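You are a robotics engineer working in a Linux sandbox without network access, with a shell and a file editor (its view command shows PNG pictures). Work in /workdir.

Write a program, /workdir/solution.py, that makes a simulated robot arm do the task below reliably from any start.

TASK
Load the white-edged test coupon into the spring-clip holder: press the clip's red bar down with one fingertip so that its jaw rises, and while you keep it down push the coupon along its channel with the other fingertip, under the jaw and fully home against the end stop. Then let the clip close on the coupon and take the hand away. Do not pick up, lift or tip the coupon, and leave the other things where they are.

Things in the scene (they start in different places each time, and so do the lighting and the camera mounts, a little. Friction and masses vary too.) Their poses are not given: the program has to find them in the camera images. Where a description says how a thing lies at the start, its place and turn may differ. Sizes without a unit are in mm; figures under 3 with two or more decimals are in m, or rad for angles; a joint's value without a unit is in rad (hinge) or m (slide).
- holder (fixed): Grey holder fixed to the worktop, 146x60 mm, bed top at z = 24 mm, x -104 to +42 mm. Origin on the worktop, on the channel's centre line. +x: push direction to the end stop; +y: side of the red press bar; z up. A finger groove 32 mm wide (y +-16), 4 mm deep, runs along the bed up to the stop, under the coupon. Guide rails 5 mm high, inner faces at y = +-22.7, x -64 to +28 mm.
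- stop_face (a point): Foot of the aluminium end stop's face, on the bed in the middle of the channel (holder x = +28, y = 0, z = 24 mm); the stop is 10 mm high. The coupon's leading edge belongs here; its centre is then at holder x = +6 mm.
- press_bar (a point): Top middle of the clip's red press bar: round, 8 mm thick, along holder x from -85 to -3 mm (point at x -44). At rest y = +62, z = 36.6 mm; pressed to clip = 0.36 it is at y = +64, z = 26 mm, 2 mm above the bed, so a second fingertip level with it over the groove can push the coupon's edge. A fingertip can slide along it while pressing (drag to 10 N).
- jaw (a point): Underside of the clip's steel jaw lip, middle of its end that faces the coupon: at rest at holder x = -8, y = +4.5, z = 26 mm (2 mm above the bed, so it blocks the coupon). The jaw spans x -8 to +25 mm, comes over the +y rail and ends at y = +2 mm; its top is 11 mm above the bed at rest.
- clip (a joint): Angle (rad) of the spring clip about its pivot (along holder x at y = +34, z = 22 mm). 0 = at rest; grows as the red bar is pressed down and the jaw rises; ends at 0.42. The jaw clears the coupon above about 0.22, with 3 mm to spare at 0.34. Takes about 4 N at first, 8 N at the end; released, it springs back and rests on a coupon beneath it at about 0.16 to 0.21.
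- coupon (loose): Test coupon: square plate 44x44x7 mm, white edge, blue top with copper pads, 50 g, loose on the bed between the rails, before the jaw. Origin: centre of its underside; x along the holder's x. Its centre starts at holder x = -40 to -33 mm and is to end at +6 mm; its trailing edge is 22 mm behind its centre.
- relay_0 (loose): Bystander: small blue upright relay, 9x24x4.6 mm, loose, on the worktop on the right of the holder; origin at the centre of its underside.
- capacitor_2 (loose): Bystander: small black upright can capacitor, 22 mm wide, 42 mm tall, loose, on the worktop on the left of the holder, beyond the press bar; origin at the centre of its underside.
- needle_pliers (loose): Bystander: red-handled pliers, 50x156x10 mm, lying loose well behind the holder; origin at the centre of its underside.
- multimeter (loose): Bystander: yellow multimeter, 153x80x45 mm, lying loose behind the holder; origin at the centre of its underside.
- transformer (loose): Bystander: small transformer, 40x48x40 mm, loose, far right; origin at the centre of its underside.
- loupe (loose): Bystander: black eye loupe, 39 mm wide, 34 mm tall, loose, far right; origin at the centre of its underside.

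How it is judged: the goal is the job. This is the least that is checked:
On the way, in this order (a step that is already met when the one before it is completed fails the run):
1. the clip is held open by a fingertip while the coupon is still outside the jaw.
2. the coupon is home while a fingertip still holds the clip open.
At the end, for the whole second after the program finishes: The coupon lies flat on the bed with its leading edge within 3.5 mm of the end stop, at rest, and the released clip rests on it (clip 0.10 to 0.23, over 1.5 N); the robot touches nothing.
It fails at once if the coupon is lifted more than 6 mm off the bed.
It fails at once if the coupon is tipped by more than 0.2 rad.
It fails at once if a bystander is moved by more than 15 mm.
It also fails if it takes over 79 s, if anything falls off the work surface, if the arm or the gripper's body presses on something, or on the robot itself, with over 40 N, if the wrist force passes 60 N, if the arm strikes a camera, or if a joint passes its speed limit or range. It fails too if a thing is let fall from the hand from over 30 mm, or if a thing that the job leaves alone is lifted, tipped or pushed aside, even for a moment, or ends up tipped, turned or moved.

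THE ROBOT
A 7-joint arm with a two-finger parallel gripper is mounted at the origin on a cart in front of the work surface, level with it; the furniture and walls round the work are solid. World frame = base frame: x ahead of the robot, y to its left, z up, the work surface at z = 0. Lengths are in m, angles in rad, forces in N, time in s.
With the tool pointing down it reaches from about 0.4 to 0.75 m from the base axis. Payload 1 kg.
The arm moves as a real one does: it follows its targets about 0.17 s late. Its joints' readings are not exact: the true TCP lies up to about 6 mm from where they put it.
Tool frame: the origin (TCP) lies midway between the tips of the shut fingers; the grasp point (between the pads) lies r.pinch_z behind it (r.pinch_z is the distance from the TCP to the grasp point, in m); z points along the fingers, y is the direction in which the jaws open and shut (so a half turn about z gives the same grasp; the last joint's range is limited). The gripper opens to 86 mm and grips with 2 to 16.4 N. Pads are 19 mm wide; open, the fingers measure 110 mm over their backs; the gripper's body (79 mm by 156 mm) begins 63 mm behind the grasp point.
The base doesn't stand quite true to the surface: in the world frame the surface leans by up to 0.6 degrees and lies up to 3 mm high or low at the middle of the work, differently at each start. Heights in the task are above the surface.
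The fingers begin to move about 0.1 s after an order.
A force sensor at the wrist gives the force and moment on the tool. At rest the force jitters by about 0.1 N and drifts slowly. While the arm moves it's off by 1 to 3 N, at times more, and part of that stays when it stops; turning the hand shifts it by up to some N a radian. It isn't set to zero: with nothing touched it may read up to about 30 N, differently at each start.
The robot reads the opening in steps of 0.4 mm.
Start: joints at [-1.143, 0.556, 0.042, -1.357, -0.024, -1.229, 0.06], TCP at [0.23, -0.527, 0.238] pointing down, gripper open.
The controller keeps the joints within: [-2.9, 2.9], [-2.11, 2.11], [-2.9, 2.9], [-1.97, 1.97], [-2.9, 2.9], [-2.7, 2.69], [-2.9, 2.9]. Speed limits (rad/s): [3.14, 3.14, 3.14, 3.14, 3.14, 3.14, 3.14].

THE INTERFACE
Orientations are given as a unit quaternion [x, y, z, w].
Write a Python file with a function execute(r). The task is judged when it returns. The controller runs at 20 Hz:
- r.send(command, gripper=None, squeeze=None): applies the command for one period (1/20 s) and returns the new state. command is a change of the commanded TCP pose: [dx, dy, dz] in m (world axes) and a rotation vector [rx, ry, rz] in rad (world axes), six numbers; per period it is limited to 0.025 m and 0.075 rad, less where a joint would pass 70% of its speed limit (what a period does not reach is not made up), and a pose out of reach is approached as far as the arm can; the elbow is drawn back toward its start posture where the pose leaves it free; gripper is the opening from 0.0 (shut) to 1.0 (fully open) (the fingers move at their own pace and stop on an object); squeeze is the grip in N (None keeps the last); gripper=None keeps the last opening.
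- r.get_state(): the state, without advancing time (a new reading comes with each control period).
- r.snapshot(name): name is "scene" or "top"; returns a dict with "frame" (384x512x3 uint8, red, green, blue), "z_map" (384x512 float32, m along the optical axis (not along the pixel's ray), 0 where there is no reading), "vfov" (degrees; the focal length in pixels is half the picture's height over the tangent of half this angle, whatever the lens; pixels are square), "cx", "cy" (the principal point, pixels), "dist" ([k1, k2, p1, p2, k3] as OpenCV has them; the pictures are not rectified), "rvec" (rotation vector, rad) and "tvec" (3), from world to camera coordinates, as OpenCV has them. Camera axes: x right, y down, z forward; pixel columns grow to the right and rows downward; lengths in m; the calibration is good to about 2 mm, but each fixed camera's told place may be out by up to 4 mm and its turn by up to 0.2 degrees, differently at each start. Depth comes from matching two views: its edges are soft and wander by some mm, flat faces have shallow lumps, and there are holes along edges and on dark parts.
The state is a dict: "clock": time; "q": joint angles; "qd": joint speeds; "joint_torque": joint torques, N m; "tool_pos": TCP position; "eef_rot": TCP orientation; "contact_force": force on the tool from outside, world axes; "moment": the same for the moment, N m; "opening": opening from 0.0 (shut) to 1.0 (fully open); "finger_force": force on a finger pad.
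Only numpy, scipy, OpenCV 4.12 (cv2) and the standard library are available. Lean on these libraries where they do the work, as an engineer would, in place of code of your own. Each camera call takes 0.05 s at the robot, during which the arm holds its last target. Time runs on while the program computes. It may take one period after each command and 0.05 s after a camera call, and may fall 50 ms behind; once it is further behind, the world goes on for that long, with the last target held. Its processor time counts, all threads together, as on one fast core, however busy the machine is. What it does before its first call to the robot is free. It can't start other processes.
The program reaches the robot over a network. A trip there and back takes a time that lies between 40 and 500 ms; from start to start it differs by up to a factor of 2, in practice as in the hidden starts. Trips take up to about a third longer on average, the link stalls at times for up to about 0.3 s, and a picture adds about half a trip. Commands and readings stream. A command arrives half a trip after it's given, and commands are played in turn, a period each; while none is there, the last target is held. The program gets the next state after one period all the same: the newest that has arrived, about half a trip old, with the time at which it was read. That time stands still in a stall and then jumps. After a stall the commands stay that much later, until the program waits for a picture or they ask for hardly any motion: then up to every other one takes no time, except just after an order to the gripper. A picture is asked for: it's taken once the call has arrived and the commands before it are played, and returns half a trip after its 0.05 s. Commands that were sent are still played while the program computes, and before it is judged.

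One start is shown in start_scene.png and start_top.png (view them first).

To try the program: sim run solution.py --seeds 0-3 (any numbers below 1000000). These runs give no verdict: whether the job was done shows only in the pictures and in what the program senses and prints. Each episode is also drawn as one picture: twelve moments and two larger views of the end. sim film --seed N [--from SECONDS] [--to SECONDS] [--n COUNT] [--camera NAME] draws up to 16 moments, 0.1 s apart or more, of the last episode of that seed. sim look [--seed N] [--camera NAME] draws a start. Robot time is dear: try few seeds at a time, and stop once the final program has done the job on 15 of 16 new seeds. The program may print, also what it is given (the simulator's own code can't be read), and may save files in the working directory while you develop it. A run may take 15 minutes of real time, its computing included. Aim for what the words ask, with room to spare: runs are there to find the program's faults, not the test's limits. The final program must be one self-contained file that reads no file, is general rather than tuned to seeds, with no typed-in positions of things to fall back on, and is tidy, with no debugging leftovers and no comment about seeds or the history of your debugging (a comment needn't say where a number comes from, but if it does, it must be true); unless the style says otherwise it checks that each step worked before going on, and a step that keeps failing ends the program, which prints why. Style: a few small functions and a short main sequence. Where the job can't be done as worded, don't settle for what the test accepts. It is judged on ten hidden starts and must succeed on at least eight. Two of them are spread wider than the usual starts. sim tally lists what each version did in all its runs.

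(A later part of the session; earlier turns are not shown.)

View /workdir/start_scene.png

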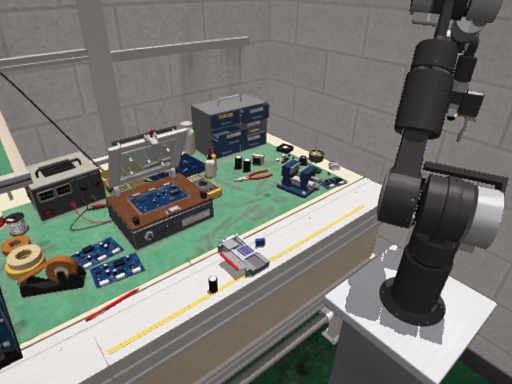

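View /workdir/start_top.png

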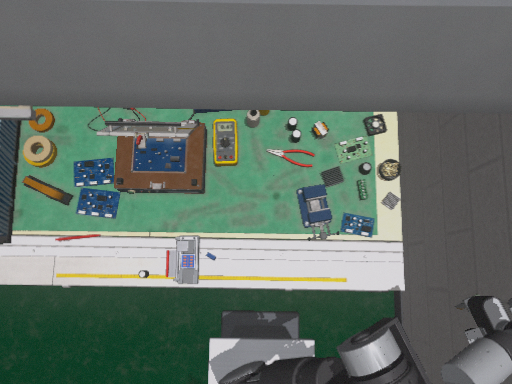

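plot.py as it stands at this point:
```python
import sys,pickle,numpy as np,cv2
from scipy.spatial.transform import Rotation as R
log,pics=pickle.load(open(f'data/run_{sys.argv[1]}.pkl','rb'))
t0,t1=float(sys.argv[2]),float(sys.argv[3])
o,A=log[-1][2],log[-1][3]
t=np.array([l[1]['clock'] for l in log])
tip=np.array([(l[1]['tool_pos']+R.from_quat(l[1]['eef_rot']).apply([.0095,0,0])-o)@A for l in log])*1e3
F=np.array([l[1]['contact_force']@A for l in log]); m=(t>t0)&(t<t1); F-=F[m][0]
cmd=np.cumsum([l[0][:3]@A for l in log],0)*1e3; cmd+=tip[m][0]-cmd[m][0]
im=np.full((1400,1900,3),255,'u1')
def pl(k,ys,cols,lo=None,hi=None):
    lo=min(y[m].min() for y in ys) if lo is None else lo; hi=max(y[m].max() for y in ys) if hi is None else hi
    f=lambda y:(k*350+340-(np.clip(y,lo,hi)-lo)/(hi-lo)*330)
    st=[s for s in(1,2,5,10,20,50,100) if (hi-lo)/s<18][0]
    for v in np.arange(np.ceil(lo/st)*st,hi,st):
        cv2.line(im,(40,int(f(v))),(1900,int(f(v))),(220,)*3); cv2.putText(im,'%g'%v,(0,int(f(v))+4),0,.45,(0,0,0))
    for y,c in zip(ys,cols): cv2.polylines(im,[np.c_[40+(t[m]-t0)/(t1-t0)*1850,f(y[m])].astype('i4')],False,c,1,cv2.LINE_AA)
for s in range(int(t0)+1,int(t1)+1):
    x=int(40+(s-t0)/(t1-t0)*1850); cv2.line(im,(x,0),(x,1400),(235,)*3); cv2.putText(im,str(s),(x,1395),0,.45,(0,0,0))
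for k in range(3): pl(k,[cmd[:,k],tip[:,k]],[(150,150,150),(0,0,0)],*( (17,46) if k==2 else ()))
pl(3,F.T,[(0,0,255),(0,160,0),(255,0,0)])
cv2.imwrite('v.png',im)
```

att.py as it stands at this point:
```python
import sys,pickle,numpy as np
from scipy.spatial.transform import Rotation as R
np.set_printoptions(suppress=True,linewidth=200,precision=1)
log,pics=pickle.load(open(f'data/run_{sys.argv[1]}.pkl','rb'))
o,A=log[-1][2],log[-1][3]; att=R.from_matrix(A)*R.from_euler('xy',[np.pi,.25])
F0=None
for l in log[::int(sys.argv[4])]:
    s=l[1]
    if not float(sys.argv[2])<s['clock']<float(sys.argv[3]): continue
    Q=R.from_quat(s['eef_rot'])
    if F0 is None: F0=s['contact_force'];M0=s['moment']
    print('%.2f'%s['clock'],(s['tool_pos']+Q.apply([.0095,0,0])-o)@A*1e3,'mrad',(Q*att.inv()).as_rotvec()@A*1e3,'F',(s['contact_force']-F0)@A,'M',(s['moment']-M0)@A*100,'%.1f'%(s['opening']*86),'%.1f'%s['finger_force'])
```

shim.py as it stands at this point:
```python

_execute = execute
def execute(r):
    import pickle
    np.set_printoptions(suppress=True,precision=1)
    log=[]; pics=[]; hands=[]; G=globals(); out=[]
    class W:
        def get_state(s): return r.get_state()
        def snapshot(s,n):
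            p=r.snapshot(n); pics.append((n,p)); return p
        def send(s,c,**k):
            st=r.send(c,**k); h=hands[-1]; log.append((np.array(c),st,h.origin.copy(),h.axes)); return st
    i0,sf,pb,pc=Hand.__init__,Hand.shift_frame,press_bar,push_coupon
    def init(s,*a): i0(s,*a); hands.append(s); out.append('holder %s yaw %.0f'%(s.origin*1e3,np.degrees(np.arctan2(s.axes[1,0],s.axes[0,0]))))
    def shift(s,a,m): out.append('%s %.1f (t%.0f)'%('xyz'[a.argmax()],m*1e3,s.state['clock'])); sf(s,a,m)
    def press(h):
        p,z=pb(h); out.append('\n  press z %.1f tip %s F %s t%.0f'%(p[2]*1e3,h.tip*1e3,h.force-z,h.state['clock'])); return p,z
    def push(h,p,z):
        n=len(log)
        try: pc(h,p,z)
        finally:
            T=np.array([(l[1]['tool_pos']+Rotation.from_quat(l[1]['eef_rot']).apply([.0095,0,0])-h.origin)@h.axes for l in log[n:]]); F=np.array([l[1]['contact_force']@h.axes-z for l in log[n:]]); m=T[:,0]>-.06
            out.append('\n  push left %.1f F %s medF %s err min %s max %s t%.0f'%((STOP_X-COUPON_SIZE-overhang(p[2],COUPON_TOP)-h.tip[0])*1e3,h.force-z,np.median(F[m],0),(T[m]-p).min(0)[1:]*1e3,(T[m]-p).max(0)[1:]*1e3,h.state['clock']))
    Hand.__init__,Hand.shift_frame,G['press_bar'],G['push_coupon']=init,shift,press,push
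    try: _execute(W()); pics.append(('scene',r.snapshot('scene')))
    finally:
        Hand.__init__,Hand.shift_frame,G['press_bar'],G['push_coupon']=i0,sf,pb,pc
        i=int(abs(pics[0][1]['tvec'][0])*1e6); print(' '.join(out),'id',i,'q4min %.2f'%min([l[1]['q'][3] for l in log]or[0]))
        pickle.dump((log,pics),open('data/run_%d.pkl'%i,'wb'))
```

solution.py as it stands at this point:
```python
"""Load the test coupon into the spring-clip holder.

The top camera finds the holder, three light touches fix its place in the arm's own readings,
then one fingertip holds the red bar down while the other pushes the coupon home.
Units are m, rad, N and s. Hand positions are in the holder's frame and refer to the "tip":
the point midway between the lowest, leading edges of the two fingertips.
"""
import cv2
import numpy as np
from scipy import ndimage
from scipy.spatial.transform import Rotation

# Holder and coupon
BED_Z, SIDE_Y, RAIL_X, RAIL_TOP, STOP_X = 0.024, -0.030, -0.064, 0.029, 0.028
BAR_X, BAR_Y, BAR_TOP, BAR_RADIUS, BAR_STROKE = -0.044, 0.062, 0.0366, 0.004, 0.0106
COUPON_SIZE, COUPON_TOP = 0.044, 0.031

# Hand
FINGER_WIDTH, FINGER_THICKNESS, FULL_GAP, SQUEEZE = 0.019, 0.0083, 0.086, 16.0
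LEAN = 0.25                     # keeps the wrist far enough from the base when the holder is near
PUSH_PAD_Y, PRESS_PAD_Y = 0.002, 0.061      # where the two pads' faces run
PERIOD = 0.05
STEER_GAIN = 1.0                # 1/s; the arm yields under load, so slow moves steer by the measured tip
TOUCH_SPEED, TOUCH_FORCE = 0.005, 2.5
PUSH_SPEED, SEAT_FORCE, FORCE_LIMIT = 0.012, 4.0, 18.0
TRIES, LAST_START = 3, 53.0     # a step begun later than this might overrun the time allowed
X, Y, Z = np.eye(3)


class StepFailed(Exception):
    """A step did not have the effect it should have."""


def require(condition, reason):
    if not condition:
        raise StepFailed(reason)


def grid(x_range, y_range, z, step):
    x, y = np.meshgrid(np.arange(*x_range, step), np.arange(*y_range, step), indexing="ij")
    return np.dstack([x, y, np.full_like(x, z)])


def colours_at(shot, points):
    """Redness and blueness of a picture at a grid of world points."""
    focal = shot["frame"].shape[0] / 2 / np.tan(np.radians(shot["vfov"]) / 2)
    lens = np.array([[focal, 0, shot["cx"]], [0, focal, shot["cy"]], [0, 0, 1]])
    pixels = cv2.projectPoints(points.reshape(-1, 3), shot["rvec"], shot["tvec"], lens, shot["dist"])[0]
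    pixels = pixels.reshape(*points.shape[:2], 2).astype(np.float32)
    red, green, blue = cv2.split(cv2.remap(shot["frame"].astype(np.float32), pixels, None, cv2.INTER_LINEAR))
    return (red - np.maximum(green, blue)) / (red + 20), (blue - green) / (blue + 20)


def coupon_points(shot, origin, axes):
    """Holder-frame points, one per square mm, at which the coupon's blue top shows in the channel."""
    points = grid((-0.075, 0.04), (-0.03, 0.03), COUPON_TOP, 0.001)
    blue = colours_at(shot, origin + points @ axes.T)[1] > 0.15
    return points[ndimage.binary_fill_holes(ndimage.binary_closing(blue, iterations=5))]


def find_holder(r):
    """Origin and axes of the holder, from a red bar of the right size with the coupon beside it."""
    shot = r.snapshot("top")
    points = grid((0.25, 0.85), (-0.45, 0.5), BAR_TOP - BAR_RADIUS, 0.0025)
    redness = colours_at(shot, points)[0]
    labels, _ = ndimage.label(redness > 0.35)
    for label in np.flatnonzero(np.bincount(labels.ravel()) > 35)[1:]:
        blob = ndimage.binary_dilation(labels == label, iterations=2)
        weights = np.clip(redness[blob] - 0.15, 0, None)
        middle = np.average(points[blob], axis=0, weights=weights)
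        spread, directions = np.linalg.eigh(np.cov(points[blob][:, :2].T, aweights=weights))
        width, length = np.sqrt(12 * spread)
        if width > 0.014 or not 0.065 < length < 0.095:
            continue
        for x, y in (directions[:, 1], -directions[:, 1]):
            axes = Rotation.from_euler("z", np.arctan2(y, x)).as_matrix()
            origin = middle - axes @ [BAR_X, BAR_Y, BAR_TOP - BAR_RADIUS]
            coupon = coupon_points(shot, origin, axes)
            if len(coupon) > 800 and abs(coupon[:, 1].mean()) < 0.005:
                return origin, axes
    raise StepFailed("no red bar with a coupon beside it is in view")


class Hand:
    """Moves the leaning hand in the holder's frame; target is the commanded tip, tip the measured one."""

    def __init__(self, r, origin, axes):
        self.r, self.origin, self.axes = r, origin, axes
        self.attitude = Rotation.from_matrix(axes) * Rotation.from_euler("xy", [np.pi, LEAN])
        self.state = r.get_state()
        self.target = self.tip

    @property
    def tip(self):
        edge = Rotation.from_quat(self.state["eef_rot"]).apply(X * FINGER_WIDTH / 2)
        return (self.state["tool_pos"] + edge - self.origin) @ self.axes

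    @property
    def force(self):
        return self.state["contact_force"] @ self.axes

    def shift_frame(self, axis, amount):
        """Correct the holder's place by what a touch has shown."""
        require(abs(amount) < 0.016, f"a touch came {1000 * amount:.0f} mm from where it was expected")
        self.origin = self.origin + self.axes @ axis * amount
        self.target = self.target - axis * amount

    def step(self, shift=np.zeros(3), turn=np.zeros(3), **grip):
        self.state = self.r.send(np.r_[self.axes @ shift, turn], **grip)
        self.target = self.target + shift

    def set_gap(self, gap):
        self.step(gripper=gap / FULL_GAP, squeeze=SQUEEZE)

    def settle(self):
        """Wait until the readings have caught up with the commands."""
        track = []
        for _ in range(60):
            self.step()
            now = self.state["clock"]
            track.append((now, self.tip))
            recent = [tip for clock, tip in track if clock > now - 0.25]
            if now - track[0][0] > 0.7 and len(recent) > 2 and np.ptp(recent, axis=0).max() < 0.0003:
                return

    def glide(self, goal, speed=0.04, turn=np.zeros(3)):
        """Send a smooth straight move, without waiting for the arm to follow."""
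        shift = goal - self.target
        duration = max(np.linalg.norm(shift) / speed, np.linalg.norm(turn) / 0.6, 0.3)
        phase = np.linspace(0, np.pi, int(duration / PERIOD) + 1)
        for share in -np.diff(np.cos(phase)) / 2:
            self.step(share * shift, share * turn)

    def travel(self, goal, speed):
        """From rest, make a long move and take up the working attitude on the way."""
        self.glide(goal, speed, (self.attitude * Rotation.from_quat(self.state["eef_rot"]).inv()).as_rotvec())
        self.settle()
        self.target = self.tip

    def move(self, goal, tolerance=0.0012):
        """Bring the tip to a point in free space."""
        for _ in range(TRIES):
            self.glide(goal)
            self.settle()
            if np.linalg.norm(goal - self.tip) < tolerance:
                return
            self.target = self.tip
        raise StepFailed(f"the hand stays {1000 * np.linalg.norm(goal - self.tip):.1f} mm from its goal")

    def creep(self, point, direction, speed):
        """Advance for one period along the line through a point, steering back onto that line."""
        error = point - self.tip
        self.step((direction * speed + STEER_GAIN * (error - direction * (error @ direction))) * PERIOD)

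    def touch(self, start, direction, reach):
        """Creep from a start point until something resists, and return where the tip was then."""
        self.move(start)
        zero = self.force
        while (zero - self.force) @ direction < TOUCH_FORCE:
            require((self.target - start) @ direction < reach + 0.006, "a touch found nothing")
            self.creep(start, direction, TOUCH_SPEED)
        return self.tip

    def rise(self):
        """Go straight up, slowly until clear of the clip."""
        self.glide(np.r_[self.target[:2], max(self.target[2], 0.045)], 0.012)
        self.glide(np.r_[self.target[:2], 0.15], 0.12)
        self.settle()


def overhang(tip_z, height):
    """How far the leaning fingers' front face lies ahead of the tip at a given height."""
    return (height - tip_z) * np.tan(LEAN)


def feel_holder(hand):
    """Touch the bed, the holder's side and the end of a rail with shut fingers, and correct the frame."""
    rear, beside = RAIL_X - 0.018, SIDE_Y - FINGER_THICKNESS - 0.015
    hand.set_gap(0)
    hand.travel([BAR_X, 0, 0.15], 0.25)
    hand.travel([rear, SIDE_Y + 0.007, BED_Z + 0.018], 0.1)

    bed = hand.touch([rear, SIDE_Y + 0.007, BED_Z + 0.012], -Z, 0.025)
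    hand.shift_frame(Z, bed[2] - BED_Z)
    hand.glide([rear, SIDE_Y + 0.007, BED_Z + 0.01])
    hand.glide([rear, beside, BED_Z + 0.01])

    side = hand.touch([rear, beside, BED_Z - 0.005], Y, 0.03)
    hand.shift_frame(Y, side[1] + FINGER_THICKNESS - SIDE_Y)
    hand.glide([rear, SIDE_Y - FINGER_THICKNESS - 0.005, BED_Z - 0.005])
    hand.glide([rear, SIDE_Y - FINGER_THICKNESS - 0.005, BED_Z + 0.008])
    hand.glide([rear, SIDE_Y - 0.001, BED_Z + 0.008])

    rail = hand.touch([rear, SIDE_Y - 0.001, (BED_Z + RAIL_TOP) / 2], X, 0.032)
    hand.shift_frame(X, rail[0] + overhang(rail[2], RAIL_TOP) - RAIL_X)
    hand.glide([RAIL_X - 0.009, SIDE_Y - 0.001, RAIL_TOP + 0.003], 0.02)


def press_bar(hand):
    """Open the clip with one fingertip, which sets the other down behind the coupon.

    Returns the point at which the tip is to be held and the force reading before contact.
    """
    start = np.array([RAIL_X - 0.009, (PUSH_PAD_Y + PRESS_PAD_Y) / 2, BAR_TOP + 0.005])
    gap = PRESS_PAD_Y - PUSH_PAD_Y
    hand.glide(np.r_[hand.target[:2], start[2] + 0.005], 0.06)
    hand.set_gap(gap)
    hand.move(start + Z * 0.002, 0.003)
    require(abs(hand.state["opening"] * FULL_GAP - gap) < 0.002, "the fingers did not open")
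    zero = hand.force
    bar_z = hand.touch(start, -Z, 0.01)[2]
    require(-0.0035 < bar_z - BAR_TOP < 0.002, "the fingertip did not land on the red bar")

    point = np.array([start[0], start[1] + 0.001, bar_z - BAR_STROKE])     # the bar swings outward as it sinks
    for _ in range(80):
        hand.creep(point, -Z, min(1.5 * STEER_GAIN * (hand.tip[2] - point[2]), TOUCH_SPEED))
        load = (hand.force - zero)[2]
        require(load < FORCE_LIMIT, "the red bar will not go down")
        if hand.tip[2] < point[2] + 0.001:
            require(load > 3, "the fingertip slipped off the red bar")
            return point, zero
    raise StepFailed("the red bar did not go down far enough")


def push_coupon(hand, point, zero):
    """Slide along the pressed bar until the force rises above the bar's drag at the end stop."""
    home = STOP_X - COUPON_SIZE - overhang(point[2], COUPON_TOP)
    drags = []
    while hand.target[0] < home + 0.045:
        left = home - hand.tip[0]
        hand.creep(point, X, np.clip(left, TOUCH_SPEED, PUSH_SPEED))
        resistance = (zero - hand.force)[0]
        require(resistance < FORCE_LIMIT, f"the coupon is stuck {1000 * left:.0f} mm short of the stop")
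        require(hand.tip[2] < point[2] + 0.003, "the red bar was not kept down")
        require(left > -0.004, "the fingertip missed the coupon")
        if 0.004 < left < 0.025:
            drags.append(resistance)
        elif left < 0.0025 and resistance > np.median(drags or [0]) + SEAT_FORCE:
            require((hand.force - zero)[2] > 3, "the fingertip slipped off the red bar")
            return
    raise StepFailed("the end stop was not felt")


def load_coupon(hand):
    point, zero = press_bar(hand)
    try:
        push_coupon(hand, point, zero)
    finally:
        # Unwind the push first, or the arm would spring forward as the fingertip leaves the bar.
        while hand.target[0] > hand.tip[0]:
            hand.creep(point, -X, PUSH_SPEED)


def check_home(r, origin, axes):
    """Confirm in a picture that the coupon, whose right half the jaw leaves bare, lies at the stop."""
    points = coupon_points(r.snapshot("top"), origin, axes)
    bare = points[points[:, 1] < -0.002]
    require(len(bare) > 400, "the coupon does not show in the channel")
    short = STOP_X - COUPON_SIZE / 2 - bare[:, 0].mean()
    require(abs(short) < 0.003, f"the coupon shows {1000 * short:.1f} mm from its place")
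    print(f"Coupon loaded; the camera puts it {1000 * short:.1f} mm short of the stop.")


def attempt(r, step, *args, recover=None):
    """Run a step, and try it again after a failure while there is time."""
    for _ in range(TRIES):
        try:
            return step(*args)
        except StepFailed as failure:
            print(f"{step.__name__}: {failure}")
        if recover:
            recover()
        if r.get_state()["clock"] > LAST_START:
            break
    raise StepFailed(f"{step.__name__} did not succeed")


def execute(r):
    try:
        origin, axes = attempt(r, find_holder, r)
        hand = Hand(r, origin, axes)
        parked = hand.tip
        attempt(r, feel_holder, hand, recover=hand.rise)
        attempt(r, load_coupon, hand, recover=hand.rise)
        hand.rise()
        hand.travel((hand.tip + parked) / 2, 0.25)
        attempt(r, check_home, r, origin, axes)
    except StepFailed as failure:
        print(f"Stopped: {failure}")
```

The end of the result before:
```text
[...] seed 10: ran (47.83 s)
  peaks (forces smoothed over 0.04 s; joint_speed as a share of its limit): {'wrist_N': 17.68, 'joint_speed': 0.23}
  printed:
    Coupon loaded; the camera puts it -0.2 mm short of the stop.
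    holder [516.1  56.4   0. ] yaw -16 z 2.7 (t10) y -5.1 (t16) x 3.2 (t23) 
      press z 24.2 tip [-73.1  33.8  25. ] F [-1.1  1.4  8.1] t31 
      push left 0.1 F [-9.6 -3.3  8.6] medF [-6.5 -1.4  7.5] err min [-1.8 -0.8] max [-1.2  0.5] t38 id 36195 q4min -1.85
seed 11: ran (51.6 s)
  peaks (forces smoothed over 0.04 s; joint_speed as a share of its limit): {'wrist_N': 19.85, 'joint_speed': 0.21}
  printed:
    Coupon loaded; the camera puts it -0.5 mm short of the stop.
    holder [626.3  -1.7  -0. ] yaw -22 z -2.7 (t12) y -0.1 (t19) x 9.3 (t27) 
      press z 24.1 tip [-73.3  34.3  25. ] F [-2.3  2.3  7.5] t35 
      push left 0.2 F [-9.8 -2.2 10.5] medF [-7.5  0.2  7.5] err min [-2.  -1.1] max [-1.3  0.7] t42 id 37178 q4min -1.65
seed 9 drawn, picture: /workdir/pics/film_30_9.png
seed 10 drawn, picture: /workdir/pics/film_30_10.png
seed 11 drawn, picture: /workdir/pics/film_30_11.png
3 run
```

```bash
cd /workdir; python3 plot.py 44519 22 53; python3 att.py 44519 23.5 30.5 3;echo; python3 att.py 49676 33 43 5
```

View /workdir/v.png

```text
23.62 [-70.5 -31.4  31.7] mrad [ 0.5 -3.4 -0.3] F [0. 0. 0.] M [0. 0. 0.] 0.4 0.0
23.76 [-72.  -31.7  37.8] mrad [ 0.3 -2.4 -1.4] F [0.1 0.1 0.1] M [-0.1 -0.1 -0.8] 0.4 0.0
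23.91 [-73.2 -31.4  44.9] mrad [ 0.1 -1.5 -1.2] F [-0.   0.3  0.1] M [ 0.9  0.1 -0.1] 4.3 0.0
24.07 [-73.9 -30.   46.1] mrad [0.7 0.6 0.7] F [ 0.   0.3 -0.3] M [ 0.4  0.8 -0.3] 30.7 0.0
24.21 [-73.3 -27.   46.4] mrad [0.4 0.  0.6] F [-0.1 -0.   0.3] M [ 0.3 -0.1 -0.5] 54.9 0.0
24.38 [-72.1 -21.2  46.8] mrad [-0.8 -1.5 -0.7] F [ 0.4 -0.   0. ] M [-0.2 -1.9  1.1] 58.8 0.0
24.50 [-73.4 -15.2  46.5] mrad [-1.3  1.1 -2.1] F [ 0.7 -0.3 -0.1] M [-0.2  1.2 -0.4] 58.8 0.0
24.66 [-73.6  -6.8  46.1] mrad [-2.6  0.6 -3.3] F [ 0.1  0.3 -0.4] M [-0.7  0.3  0.3] 58.8 0.0
24.82 [-73.3   4.4  45.3] mrad [-0.8  0.2 -1.3] F [ 0.2  0.4 -0.3] M [ 1.3 -0.4 -1.4] 58.8 0.0
24.95 [-73.3  12.6  44.8] mrad [-0.3  0.2 -0.8] F [ 0.4  0.3 -0.5] M [ 1.3 -0.1  0.2] 58.8 0.0
25.06 [-73.2  18.6  44.4] mrad [ 0.   0.1 -0.4] F [ 0.1  0.3 -0. ] M [ 1.6 -0.7  0.2] 58.8 0.0
25.27 [-73.2  27.4  44. ] mrad [ 0.2  0.1 -0.2] F [0.4 0.3 0.3] M [ 1.6 -1.2 -0.4] 58.8 0.0
25.40 [-73.2  30.1  43.8] mrad [ 0.3  0.1 -0.2] F [0.  0.2 0.2] M [ 1.1 -0.6 -0.5] 58.8 0.0
25.57 [-73.2  31.1  43.8] mrad [ 0.2  0.1 -0.7] F [0.1 0.2 0. ] M [ 0.  -0.1 -0.6] 58.8 0.0
25.70 [-73.2  31.2  43.7] mrad [ 0.2  0.1 -0.8] F [ 0.3  0.  -0. ] M [ 0.9 -1.  -0.8] 58.8 0.0
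25.87 [-73.3  31.4  43.8] mrad [ 0.2  0.1 -0.7] F [ 0.2  0.3 -0.1] M [ 0.7 -0.2  0.1] 58.8 0.0
26.02 [-73.2  31.4  43.8] mrad [ 0.3  0.1 -0.6] F [ 0.2  0.2 -0.1] M [ 0.2 -0.8  0.2] 58.8 0.0
26.13 [-73.2  31.5  43.7] mrad [ 0.3  0.1 -0.6] F [ 0.1  0.1 -0.1] M [ 0.6 -0.6 -0.4] 58.8 0.0
26.30 [-72.6  31.5  43.6] mrad [ 0.3 -2.  -0.6] F [ 0.2 -0.   0. ] M [ 1.  -0.8 -0.6] 58.8 0.0
26.45 [-72.5  31.5  43.4] mrad [ 0.3 -3.  -0.6] F [-0.1  0.1 -0.1] M [ 0.4  0.6 -1.3] 58.8 0.0
26.62 [-72.5  31.5  43.3] mrad [ 0.2 -3.3 -0.7] F [ 0.2  0.  -0.1] M [ 0.5 -0.9 -0.9] 58.8 0.0
26.77 [-72.5  31.5  43.3] mrad [ 0.3 -3.4 -0.7] F [ 0.1 -0.   0.2] M [ 0.4 -0.5 -1.1] 58.8 0.0
26.80 [-72.5  31.5  43.2] mrad [ 0.2 -3.2 -0.6] F [-0.2 -0.1  0.4] M [ 0.4 -0.4  0.1] 58.8 0.0
27.07 [-73.3  31.5  41.9] mrad [ 0.3 -0.1 -0.7] F [0.1 0.1 0.2] M [ 0.3 -0.2  0.1] 58.8 0.0
27.20 [-73.4  31.6  41.7] mrad [ 0.5  0.2 -1.1] F [0.2 0.  0.1] M [ 0.8 -0.  -0.4] 58.8 0.0
27.35 [-73.   31.6  41.3] mrad [ 0.4 -0.7 -1.2] F [0.1 0.  0.3] M [ 0.7 -1.1 -0.4] 58.8 0.0
27.52 [-73.7  31.5  40.3] mrad [ 0.3  0.3 -1.2] F [-0.2  0.  -0. ] M [ 0.8  0.2 -0.1] 58.8 0.0
27.68 [-73.6  31.6  40.1] mrad [ 0.3  0.  -1.2] F [0.1 0.  0. ] M [-0.3 -0.8 -0.3] 58.8 0.0
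27.76 [-73.7  31.5  40.1] mrad [ 0.2  0.  -1. ] F [-0.1 -0.   0.1] M [ 0.2 -0.5  0.1] 58.8 0.0
27.97 [-73.7  31.8  40.1] mrad [ 0.4  0.1 -0. ] F [ 0.1  0.2 -0. ] M [ 0.5 -0.7 -0. ] 58.8 0.0
28.04 [-73.6  31.9  40.1] mrad [0.4 0.1 0.1] F [0.2 0.3 0.1] M [ 0.3 -0.7 -0.9] 58.8 0.0
28.26 [-73.7  32.   40. ] mrad [ 0.9  0.1 -0. ] F [0.1 0.3 0.1] M [ 0.3 -0.8 -1.4] 58.8 0.0
28.42 [-73.7  32.   40. ] mrad [ 0.9  0.1 -0. ] F [0.3 0.1 0. ] M [ 0.6 -0.7 -0.2] 58.8 0.0
28.56 [-73.7  32.   40.1] mrad [ 0.9  0.1 -0.1] F [ 0.3  0.  -0. ] M [ 0.3 -0.4 -0.2] 58.8 0.0
28.70 [-73.7  32.   40.1] mrad [1.  0.1 0.3] F [ 0.2  0.  -0.2] M [ 1.3 -1.3 -0.8] 58.8 0.0
28.88 [-74.5  32.   40.2] mrad [1.1 2.8 0.4] F [ 0.2  0.2 -0. ] M [ 0.6 -0.9 -1. ] 58.8 0.0
28.97 [-74.8  32.   40.3] mrad [1.1 3.7 0.3] F [ 0.2  0.1 -0.1] M [-0.  -0.3 -0.1] 58.8 0.0
29.13 [-74.9  32.1  40.3] mrad [1.1 4.2 0.4] F [ 0.4  0.2 -0.1] M [ 1.2 -1.5 -0.4] 58.8 0.0
29.31 [-74.4  32.1  40.5] mrad [1.1 3.5 0.4] F [0.  0.2 0.1] M [ 0.2 -2.5  0. ] 58.8 0.0
29.46 [-73.8  32.1  40.6] mrad [1.1 2.6 0.4] F [0.2 0.2 0.1] M [-0.1 -0.7 -0.2] 58.8 0.0
29.62 [-73.8  32.1  40.7] mrad [1.3 2.8 0.8] F [ 0.2  0.1 -0. ] M [ 0.7 -0.8 -0.8] 58.8 0.0
29.77 [-73.4  32.2  43.2] mrad [1.5 1.7 0.8] F [-0.5  0.5  0.1] M [ 0.6 -1.  -0.4] 58.8 0.0
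29.87 [-73.1  32.2  44.8] mrad [1.7 0.5 0.8] F [0.3 0.3 0.5] M [ 0.5  0.4 -0.4] 58.8 0.0
30.02 [-73.5  32.3  47.2] mrad [2.1 1.7 0.7] F [ 0.1 -0.  -0.4] M [ 0.8 -1.3 -0.9] 58.8 0.0
30.21 [-73.7  30.9  62.4] mrad [ 1.   2.1 -0.6] F [ 0.1  0.6 -1. ] M [ 0.4 -1.2  0.8] 58.8 0.0
30.37 [-73.2  30.2  87.7] mrad [ 1.2  0.5 -1.2] F [ 1.1 -0.   0. ] M [ 1.  -0.9 -0. ] 58.8 0.0

33.15 [-73.4  33.1  30.9] mrad [3.5 0.7 2.2] F [0. 0. 0.] M [0. 0. 0.] 59.2 3.2
33.40 [-73.4  33.5  29.7] mrad [4.1 0.9 2.3] F [0.  0.3 0.3] M [10.8  4.1 -2.9] 59.2 3.4
33.63 [-73.4  33.8  28.6] mrad [4.5 1.  2.5] F [-0.2  1.1  0.4] M [18.4  6.9 -4.3] 59.2 3.6
33.90 [-73.4  34.1  27.3] mrad [5.  1.3 2.5] F [-0.3  1.4  0.8] M [26.8 10.9 -4.6] 59.2 3.7
34.17 [-73.3  34.3  26. ] mrad [5.5 1.4 3. ] F [-0.4  1.5  1.1] M [34.  13.7 -7. ] 59.2 3.9
34.38 [-73.3  34.5  25. ] mrad [6.  1.5 3.5] F [-0.4  1.9  1.3] M [38.9 15.9 -6.2] 59.2 4.0
34.67 [-73.3  34.7  23.9] mrad [6.4 1.7 4.3] F [-0.3  2.1  1.6] M [42.1 17.4 -7.3] 59.2 4.1
34.87 [-73.3  34.7  23.2] mrad [6.5 2.2 4.4] F [0.  2.1 1.7] M [45.5 10.9 -9.4] 59.2 4.2
35.16 [-73.2  34.7  22.1] mrad [6.9 7.5 5. ] F [-1.7  3.6  1.9] M [ 74.   38.6 -13.2] 59.2 4.3
35.39 [-73.   34.5  21.9] mrad [ 7.4 13.3  5.4] F [-3.2  4.8  2.2] M [ 97.   73.  -13.4] 59.2 4.3
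35.66 [-72.8  34.5  21.9] mrad [ 8.1 20.6  7.4] F [-5.4  5.   2.2] M [105.2 114.4 -10.5] 59.2 4.3
35.91 [-67.8  29.6  22.8] mrad [ 3.4 16.   5.6] F [-4.   3.6  1.5] M [79.7 83.4 -2.6] 59.2 4.3
36.17 [-66.9  29.8  23. ] mrad [ 3.2 21.6  7.9] F [-5.8  2.5  1. ] M [ 52.7 112.3   6.3] 59.2 4.1
36.36 [-66.1  29.8  23.2] mrad [ 3.5 25.5  9.1] F [-6.9  2.6  1.1] M [ 54.4 133.8  11.1] 59.2 4.1
36.66 [-64.2  29.8  23.3] mrad [ 3.1 29.8 11.7] F [-8.2  2.2  1.2] M [ 44.2 156.5  17.4] 59.2 4.1
36.88 [-62.   29.7  23.6] mrad [ 2.5 30.3 13.2] F [-8.1  1.2  1. ] M [ 33.4 157.8  18.5] 59.2 4.0
37.14 [-58.9  29.5  23.9] mrad [ 1.1 30.4 12.6] F [-7.4  0.6  0.7] M [ 20.4 156.8  23.1] 59.2 3.9
37.38 [-56.1  29.3  24.1] mrad [-0.2 30.1 12. ] F [-7.6  0.2  1.3] M [  7.5 153.4  24.1] 59.2 3.9
37.67 [-53.   29.1  24.3] mrad [-1.4 30.2 11.7] F [-7.5 -0.8  0.8] M [ -3.9 154.3  27.3] 59.2 3.9
37.83 [-51.   29.1  24.4] mrad [-2.1 30.2 11.5] F [-7.6 -0.8  0.9] M [-10.5 153.   29.3] 59.2 3.8
38.12 [-47.5  29.2  24.5] mrad [-3.6 30.4 10.2] F [-7.7 -1.2  0.1] M [-23.4 149.4  27. ] 59.2 3.9
38.41 [-43.8  29.5  24.5] mrad [-4.4 30.  10.6] F [-7.8 -1.6  0.8] M [-31.5 150.4  32.3] 59.2 3.7
38.66 [-40.8  30.   24.5] mrad [-5.  30.1 10.5] F [-7.3 -2.5  0.8] M [-37.1 149.   34.2] 58.8 3.8
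38.92 [-38.4  30.2  24.5] mrad [-6.  32.  10.3] F [-9.  -2.8  0.9] M [-43.9 155.1  34.7] 58.8 4.1
39.13 [-36.   30.5  24.4] mrad [-6.6 32.7 10.4] F [-8.  -2.7  1.4] M [-50.1 165.6  37.7] 58.8 4.3
39.41 [-33.1  30.8  24.3] mrad [-7.3 34.  10.9] F [-8.8 -2.8  1. ] M [-55.1 173.9  40.3] 58.8 4.4
39.62 [-30.5  31.   24.2] mrad [-7.7 34.  10.4] F [-8.5 -3.1  1.1] M [-57.5 169.9  39.6] 58.8 4.5
39.92 [-23.   31.   24.7] mrad [-8.8 23.5  7.1] F [-5.5 -3.7  0.6] M [-66.3 106.5  28.9] 58.8 4.6
40.08 [-20.1  31.1  25. ] mrad [-9.2 21.2  6.1] F [-4.8 -2.9 -0.6] M [-86.1  93.5  33. ] 58.8 3.5
40.39 [-17.7  31.1  24.9] mrad [-10.4  24.7   2.5] F [-6.  -3.9  1. ] M [-70.9 120.1  14.6] 58.8 5.9
40.66 [-17.6  31.1  24.8] mrad [-11.5  29.3   0.7] F [-7.4 -4.2  2. ] M [-76.  151.1   9.2] 58.8 6.8
40.91 [-17.5  31.1  24.7] mrad [-12.5  32.7  -0.7] F [-8.8 -3.9  2.8] M [-82.4 175.7   6.6] 58.8 7.5
41.16 [-17.5  31.1  24.7] mrad [-13.4  36.3  -0.6] F [-9.9 -4.7  3.7] M [-87.2 199.4   8.4] 58.8 7.8
41.40 [-17.4  31.1  24.6] mrad [-14.5  39.3  -2.5] F [-11.   -4.4   3.1] M [-106.3  221.8    4. ] 58.8 7.4
41.62 [-17.3  31.1  24.6] mrad [-15.2  42.2  -3.1] F [-11.7  -4.6   4.7] M [-96.4 242.1   0.8] 58.8 9.1
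41.88 [-17.3  31.1  24.5] mrad [-16.2  45.8  -4.4] F [-13.2  -5.3   5.5] M [-103.2  268.5   -3.9] 58.8 9.9
42.17 [-17.2  31.1  24.5] mrad [-17.5  49.6  -6.2] F [-14.3  -5.1   4.9] M [-119.1  294.5   -7.2] 58.8 9.3
42.40 [-17.2  31.1  24.4] mrad [-17.6  50.8  -6.2] F [-14.8  -4.7   6.1] M [-108.9  300.8   -8.4] 58.8 10.7
42.64 [-17.2  31.1  24.2] mrad [-18.3  49.   -6.5] F [-13.1  -4.6  11.1] M [-115.3  304.6  -12.3] 59.2 10.9
42.89 [-17.3  31.1  24.2] mrad [-17.9  42.4  -5.2] F [-11.1  -4.4  12.3] M [-119.8  263.7   -5.7] 59.2 10.2
```

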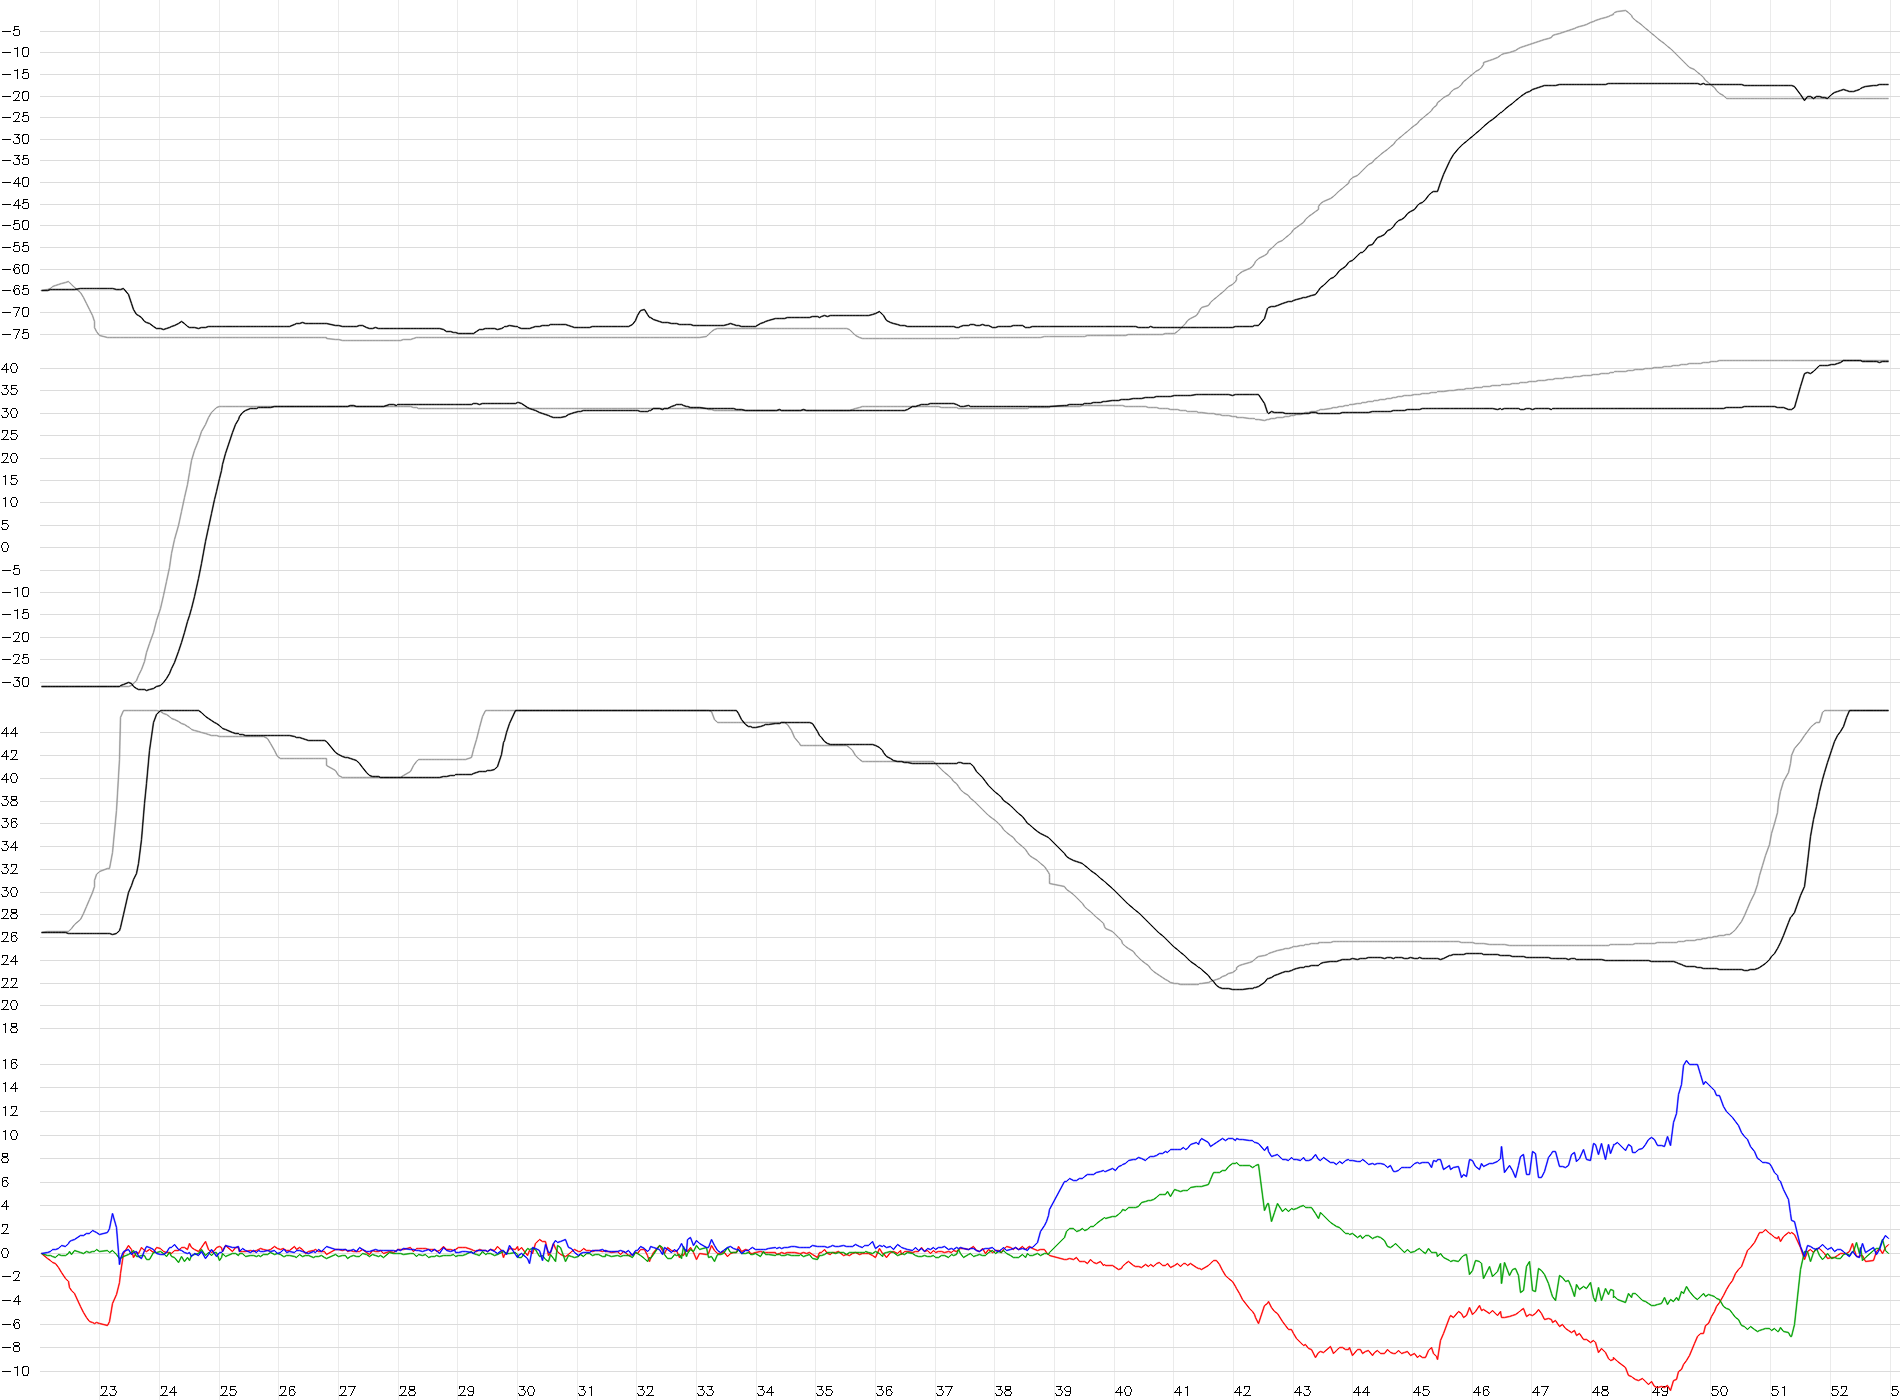

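```bash
cd /workdir; python3 - <<'E'
s=open('solution.py').read()
def rep(a,b):
    global s
    assert s.count(a)==1,a
    s=s.replace(a,b)
rep("PUSH_PAD_Y, PRESS_PAD_Y = 0.002, 0.061      # where the two pads' faces run","PUSH_PAD_Y, PRESS_PAD_Y = 0.002, 0.060      # where the two pads' faces run")
rep("X, Y, Z = np.eye(3)\n","X, Y, Z = np.eye(3)\nBAR_SLACK = 0.002 * Y           # the bar guides the fingertip sideways; steering must not fight it\n")
a=s.index("    def move(self"); b=s.index("    def rise")
s=s[:a]+'''    def move(self, goal):
        """Bring the tip to a point in free space."""
        self.glide(goal)
        for _ in range(TRIES):
            self.settle()
            miss = np.linalg.norm(goal - self.tip)
            if miss < 0.002:
                return
        self.target = self.tip
        raise StepFailed(f"the hand stays {1000 * miss:.1f} mm from its goal")

    def creep(self, point, direction, speed, slack=0.0):
        """Advance for one period along the line through a point, steering back onto that line."""
        error = point - self.tip
        error -= direction * (error @ direction)
        error -= np.clip(error, -slack, slack)
        self.step((direction * speed + STEER_GAIN * error) * PERIOD)

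    def touch(self, start, direction, reach):
        """Creep from a start point until something resists.

        Returns where the tip was then, and the force reading before contact.
        """
        self.move(start)
        zero = self.force
        while (zero - self.force) @ direction < TOUCH_FORCE:
            require((self.target - start) @ direction < reach + 0.006, "a touch found nothing")
            self.creep(start, direction, TOUCH_SPEED)
        return self.tip, zero

'''+s[b:]
rep("bed = hand","bed, _ = hand");rep("side = hand","side, _ = hand");rep("rail = hand","rail, _ = hand")
a=s.index("    hand.glide(np.r_[hand.target[:2], start[2] + 0.005]"); b=s.index("        load = (hand")
s=s[:a]+'''    hand.glide(np.r_[hand.target[:2], start[2] + 0.005], 0.06)
    hand.set_gap(gap)
    bar, zero = hand.touch(start, -Z, 0.01)
    require(abs(hand.state["opening"] * FULL_GAP - gap) < 0.002, "the fingers did not open")
    require(-0.0045 < bar[2] - BAR_TOP < 0.002, "the fingertip did not land on the red bar")

    point = np.r_[start[:2], max(bar[2] - BAR_STROKE, BED_Z - 0.0005)]
    for _ in range(120):
        hand.creep(point, -Z, min(STEER_GAIN * (hand.tip[2] - point[2]), TOUCH_SPEED), BAR_SLACK)
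'''+s[b:]
rep("np.clip(left, TOUCH_SPEED, PUSH_SPEED))","np.clip(left, TOUCH_SPEED, PUSH_SPEED), BAR_SLACK)")
rep("hand.creep(point, -X, PUSH_SPEED)","hand.creep(point, -X, PUSH_SPEED, BAR_SLACK)")
open('solution.py','w').write(s)
s=open('shim.py').read()
s=s.replace("        try: pc(h,p,z)\n","        try:\n            pc(h,p,z); pics.append(('scene',r.snapshot('scene')))\n").replace("    try: _execute(W());","    try: pics.append(('scene',r.snapshot('scene'))); _execute(W());").replace("pics[0][1]['tvec']","pics[1][1]['tvec']")
open('shim.py','w').write(s)
E
cat solution.py shim.py > dev.py; sim run dev.py --seeds 20-23
```

```text
seed 20: ran (50.93 s)
  peaks (forces smoothed over 0.04 s; joint_speed as a share of its limit): {'wrist_N': 20.44, 'joint_speed': 0.22}
  printed:
    Coupon loaded; the camera puts it 0.1 mm short of the stop.
    holder [554.1  73.    0. ] yaw 1 z 0.1 (t12) y 0.3 (t18) x 3.1 (t25) 
      press z 23.5 tip [-72.   33.9  24.4] F [1.7 4.4 7.7] t33 
      push left 0.6 F [-12.7   1.2   8.9] medF [-8.6  1.2  7.3] err min [ 0.  -0.7] max [ 0.1 -0. ] t40 id 32314 q4min -1.81
seed 21: ran (47.69 s)
  peaks (forces smoothed over 0.04 s; joint_speed as a share of its limit): {'wrist_N': 19.81, 'joint_speed': 0.23}
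  printed:
    Coupon loaded; the camera puts it -1.1 mm short of the stop.
    holder [546.2 127.8   0. ] yaw -19 z 2.6 (t11) y -8.5 (t15) x 2.6 (t22) 
      press z 23.5 tip [-72.8  33.1  24.4] F [0.1 1.4 8. ] t29 
      push left 0.3 F [-12.7   0.7   9. ] medF [-8.5  0.9  7.6] err min [ 0.3 -0.8] max [ 0.5 -0.1] t37 id 16143 q4min -1.85
seed 22: ran (48.1 s)
  peaks (forces smoothed over 0.04 s; joint_speed as a share of its limit): {'wrist_N': 18.42, 'joint_speed': 0.22}
  printed:
    Coupon loaded; the camera puts it 0.7 mm short of the stop.
    holder [505.5 -48.2  -0. ] yaw 7 z -0.3 (t11) y -2.8 (t17) x 1.3 (t23) 
      press z 23.7 tip [-73.4  33.5  24.7] F [-0.5  4.9  8.3] t30 
      push left 0.1 F [-12.    1.1   8.5] medF [-8.1  0.9  7.4] err min [ 0.4 -0.4] max [ 0.5 -0.1] t38 id 34747 q4min -1.84
seed 23: ran (52.19 s)
  peaks (forces smoothed over 0.04 s; joint_speed as a share of its limit): {'wrist_N': 21.91, 'joint_speed': 0.45}
  printed:
    Coupon loaded; the camera puts it -0.9 mm short of the stop.
    holder [436.7 125.9  -0. ] yaw -18 z 1.4 (t11) y -1.7 (t17) x 2.6 (t24) 
      press z 23.8 tip [-72.9  33.7  24.8] F [-0.4  2.7  8.4] t33 
      push left 0.6 F [-13.5  -0.8  14.7] medF [-9.2 -0.3  9.4] err min [-3.8 -0.8] max [-0.8  0.2] t40 id 3822 q4min -1.96
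seed 20 drawn, picture: /workdir/pics/film_34_20.png
seed 21 drawn, picture: /workdir/pics/film_34_21.png
seed 22 drawn, picture: /workdir/pics/film_34_22.png
seed 23 drawn, picture: /workdir/pics/film_34_23.png
4 run
```

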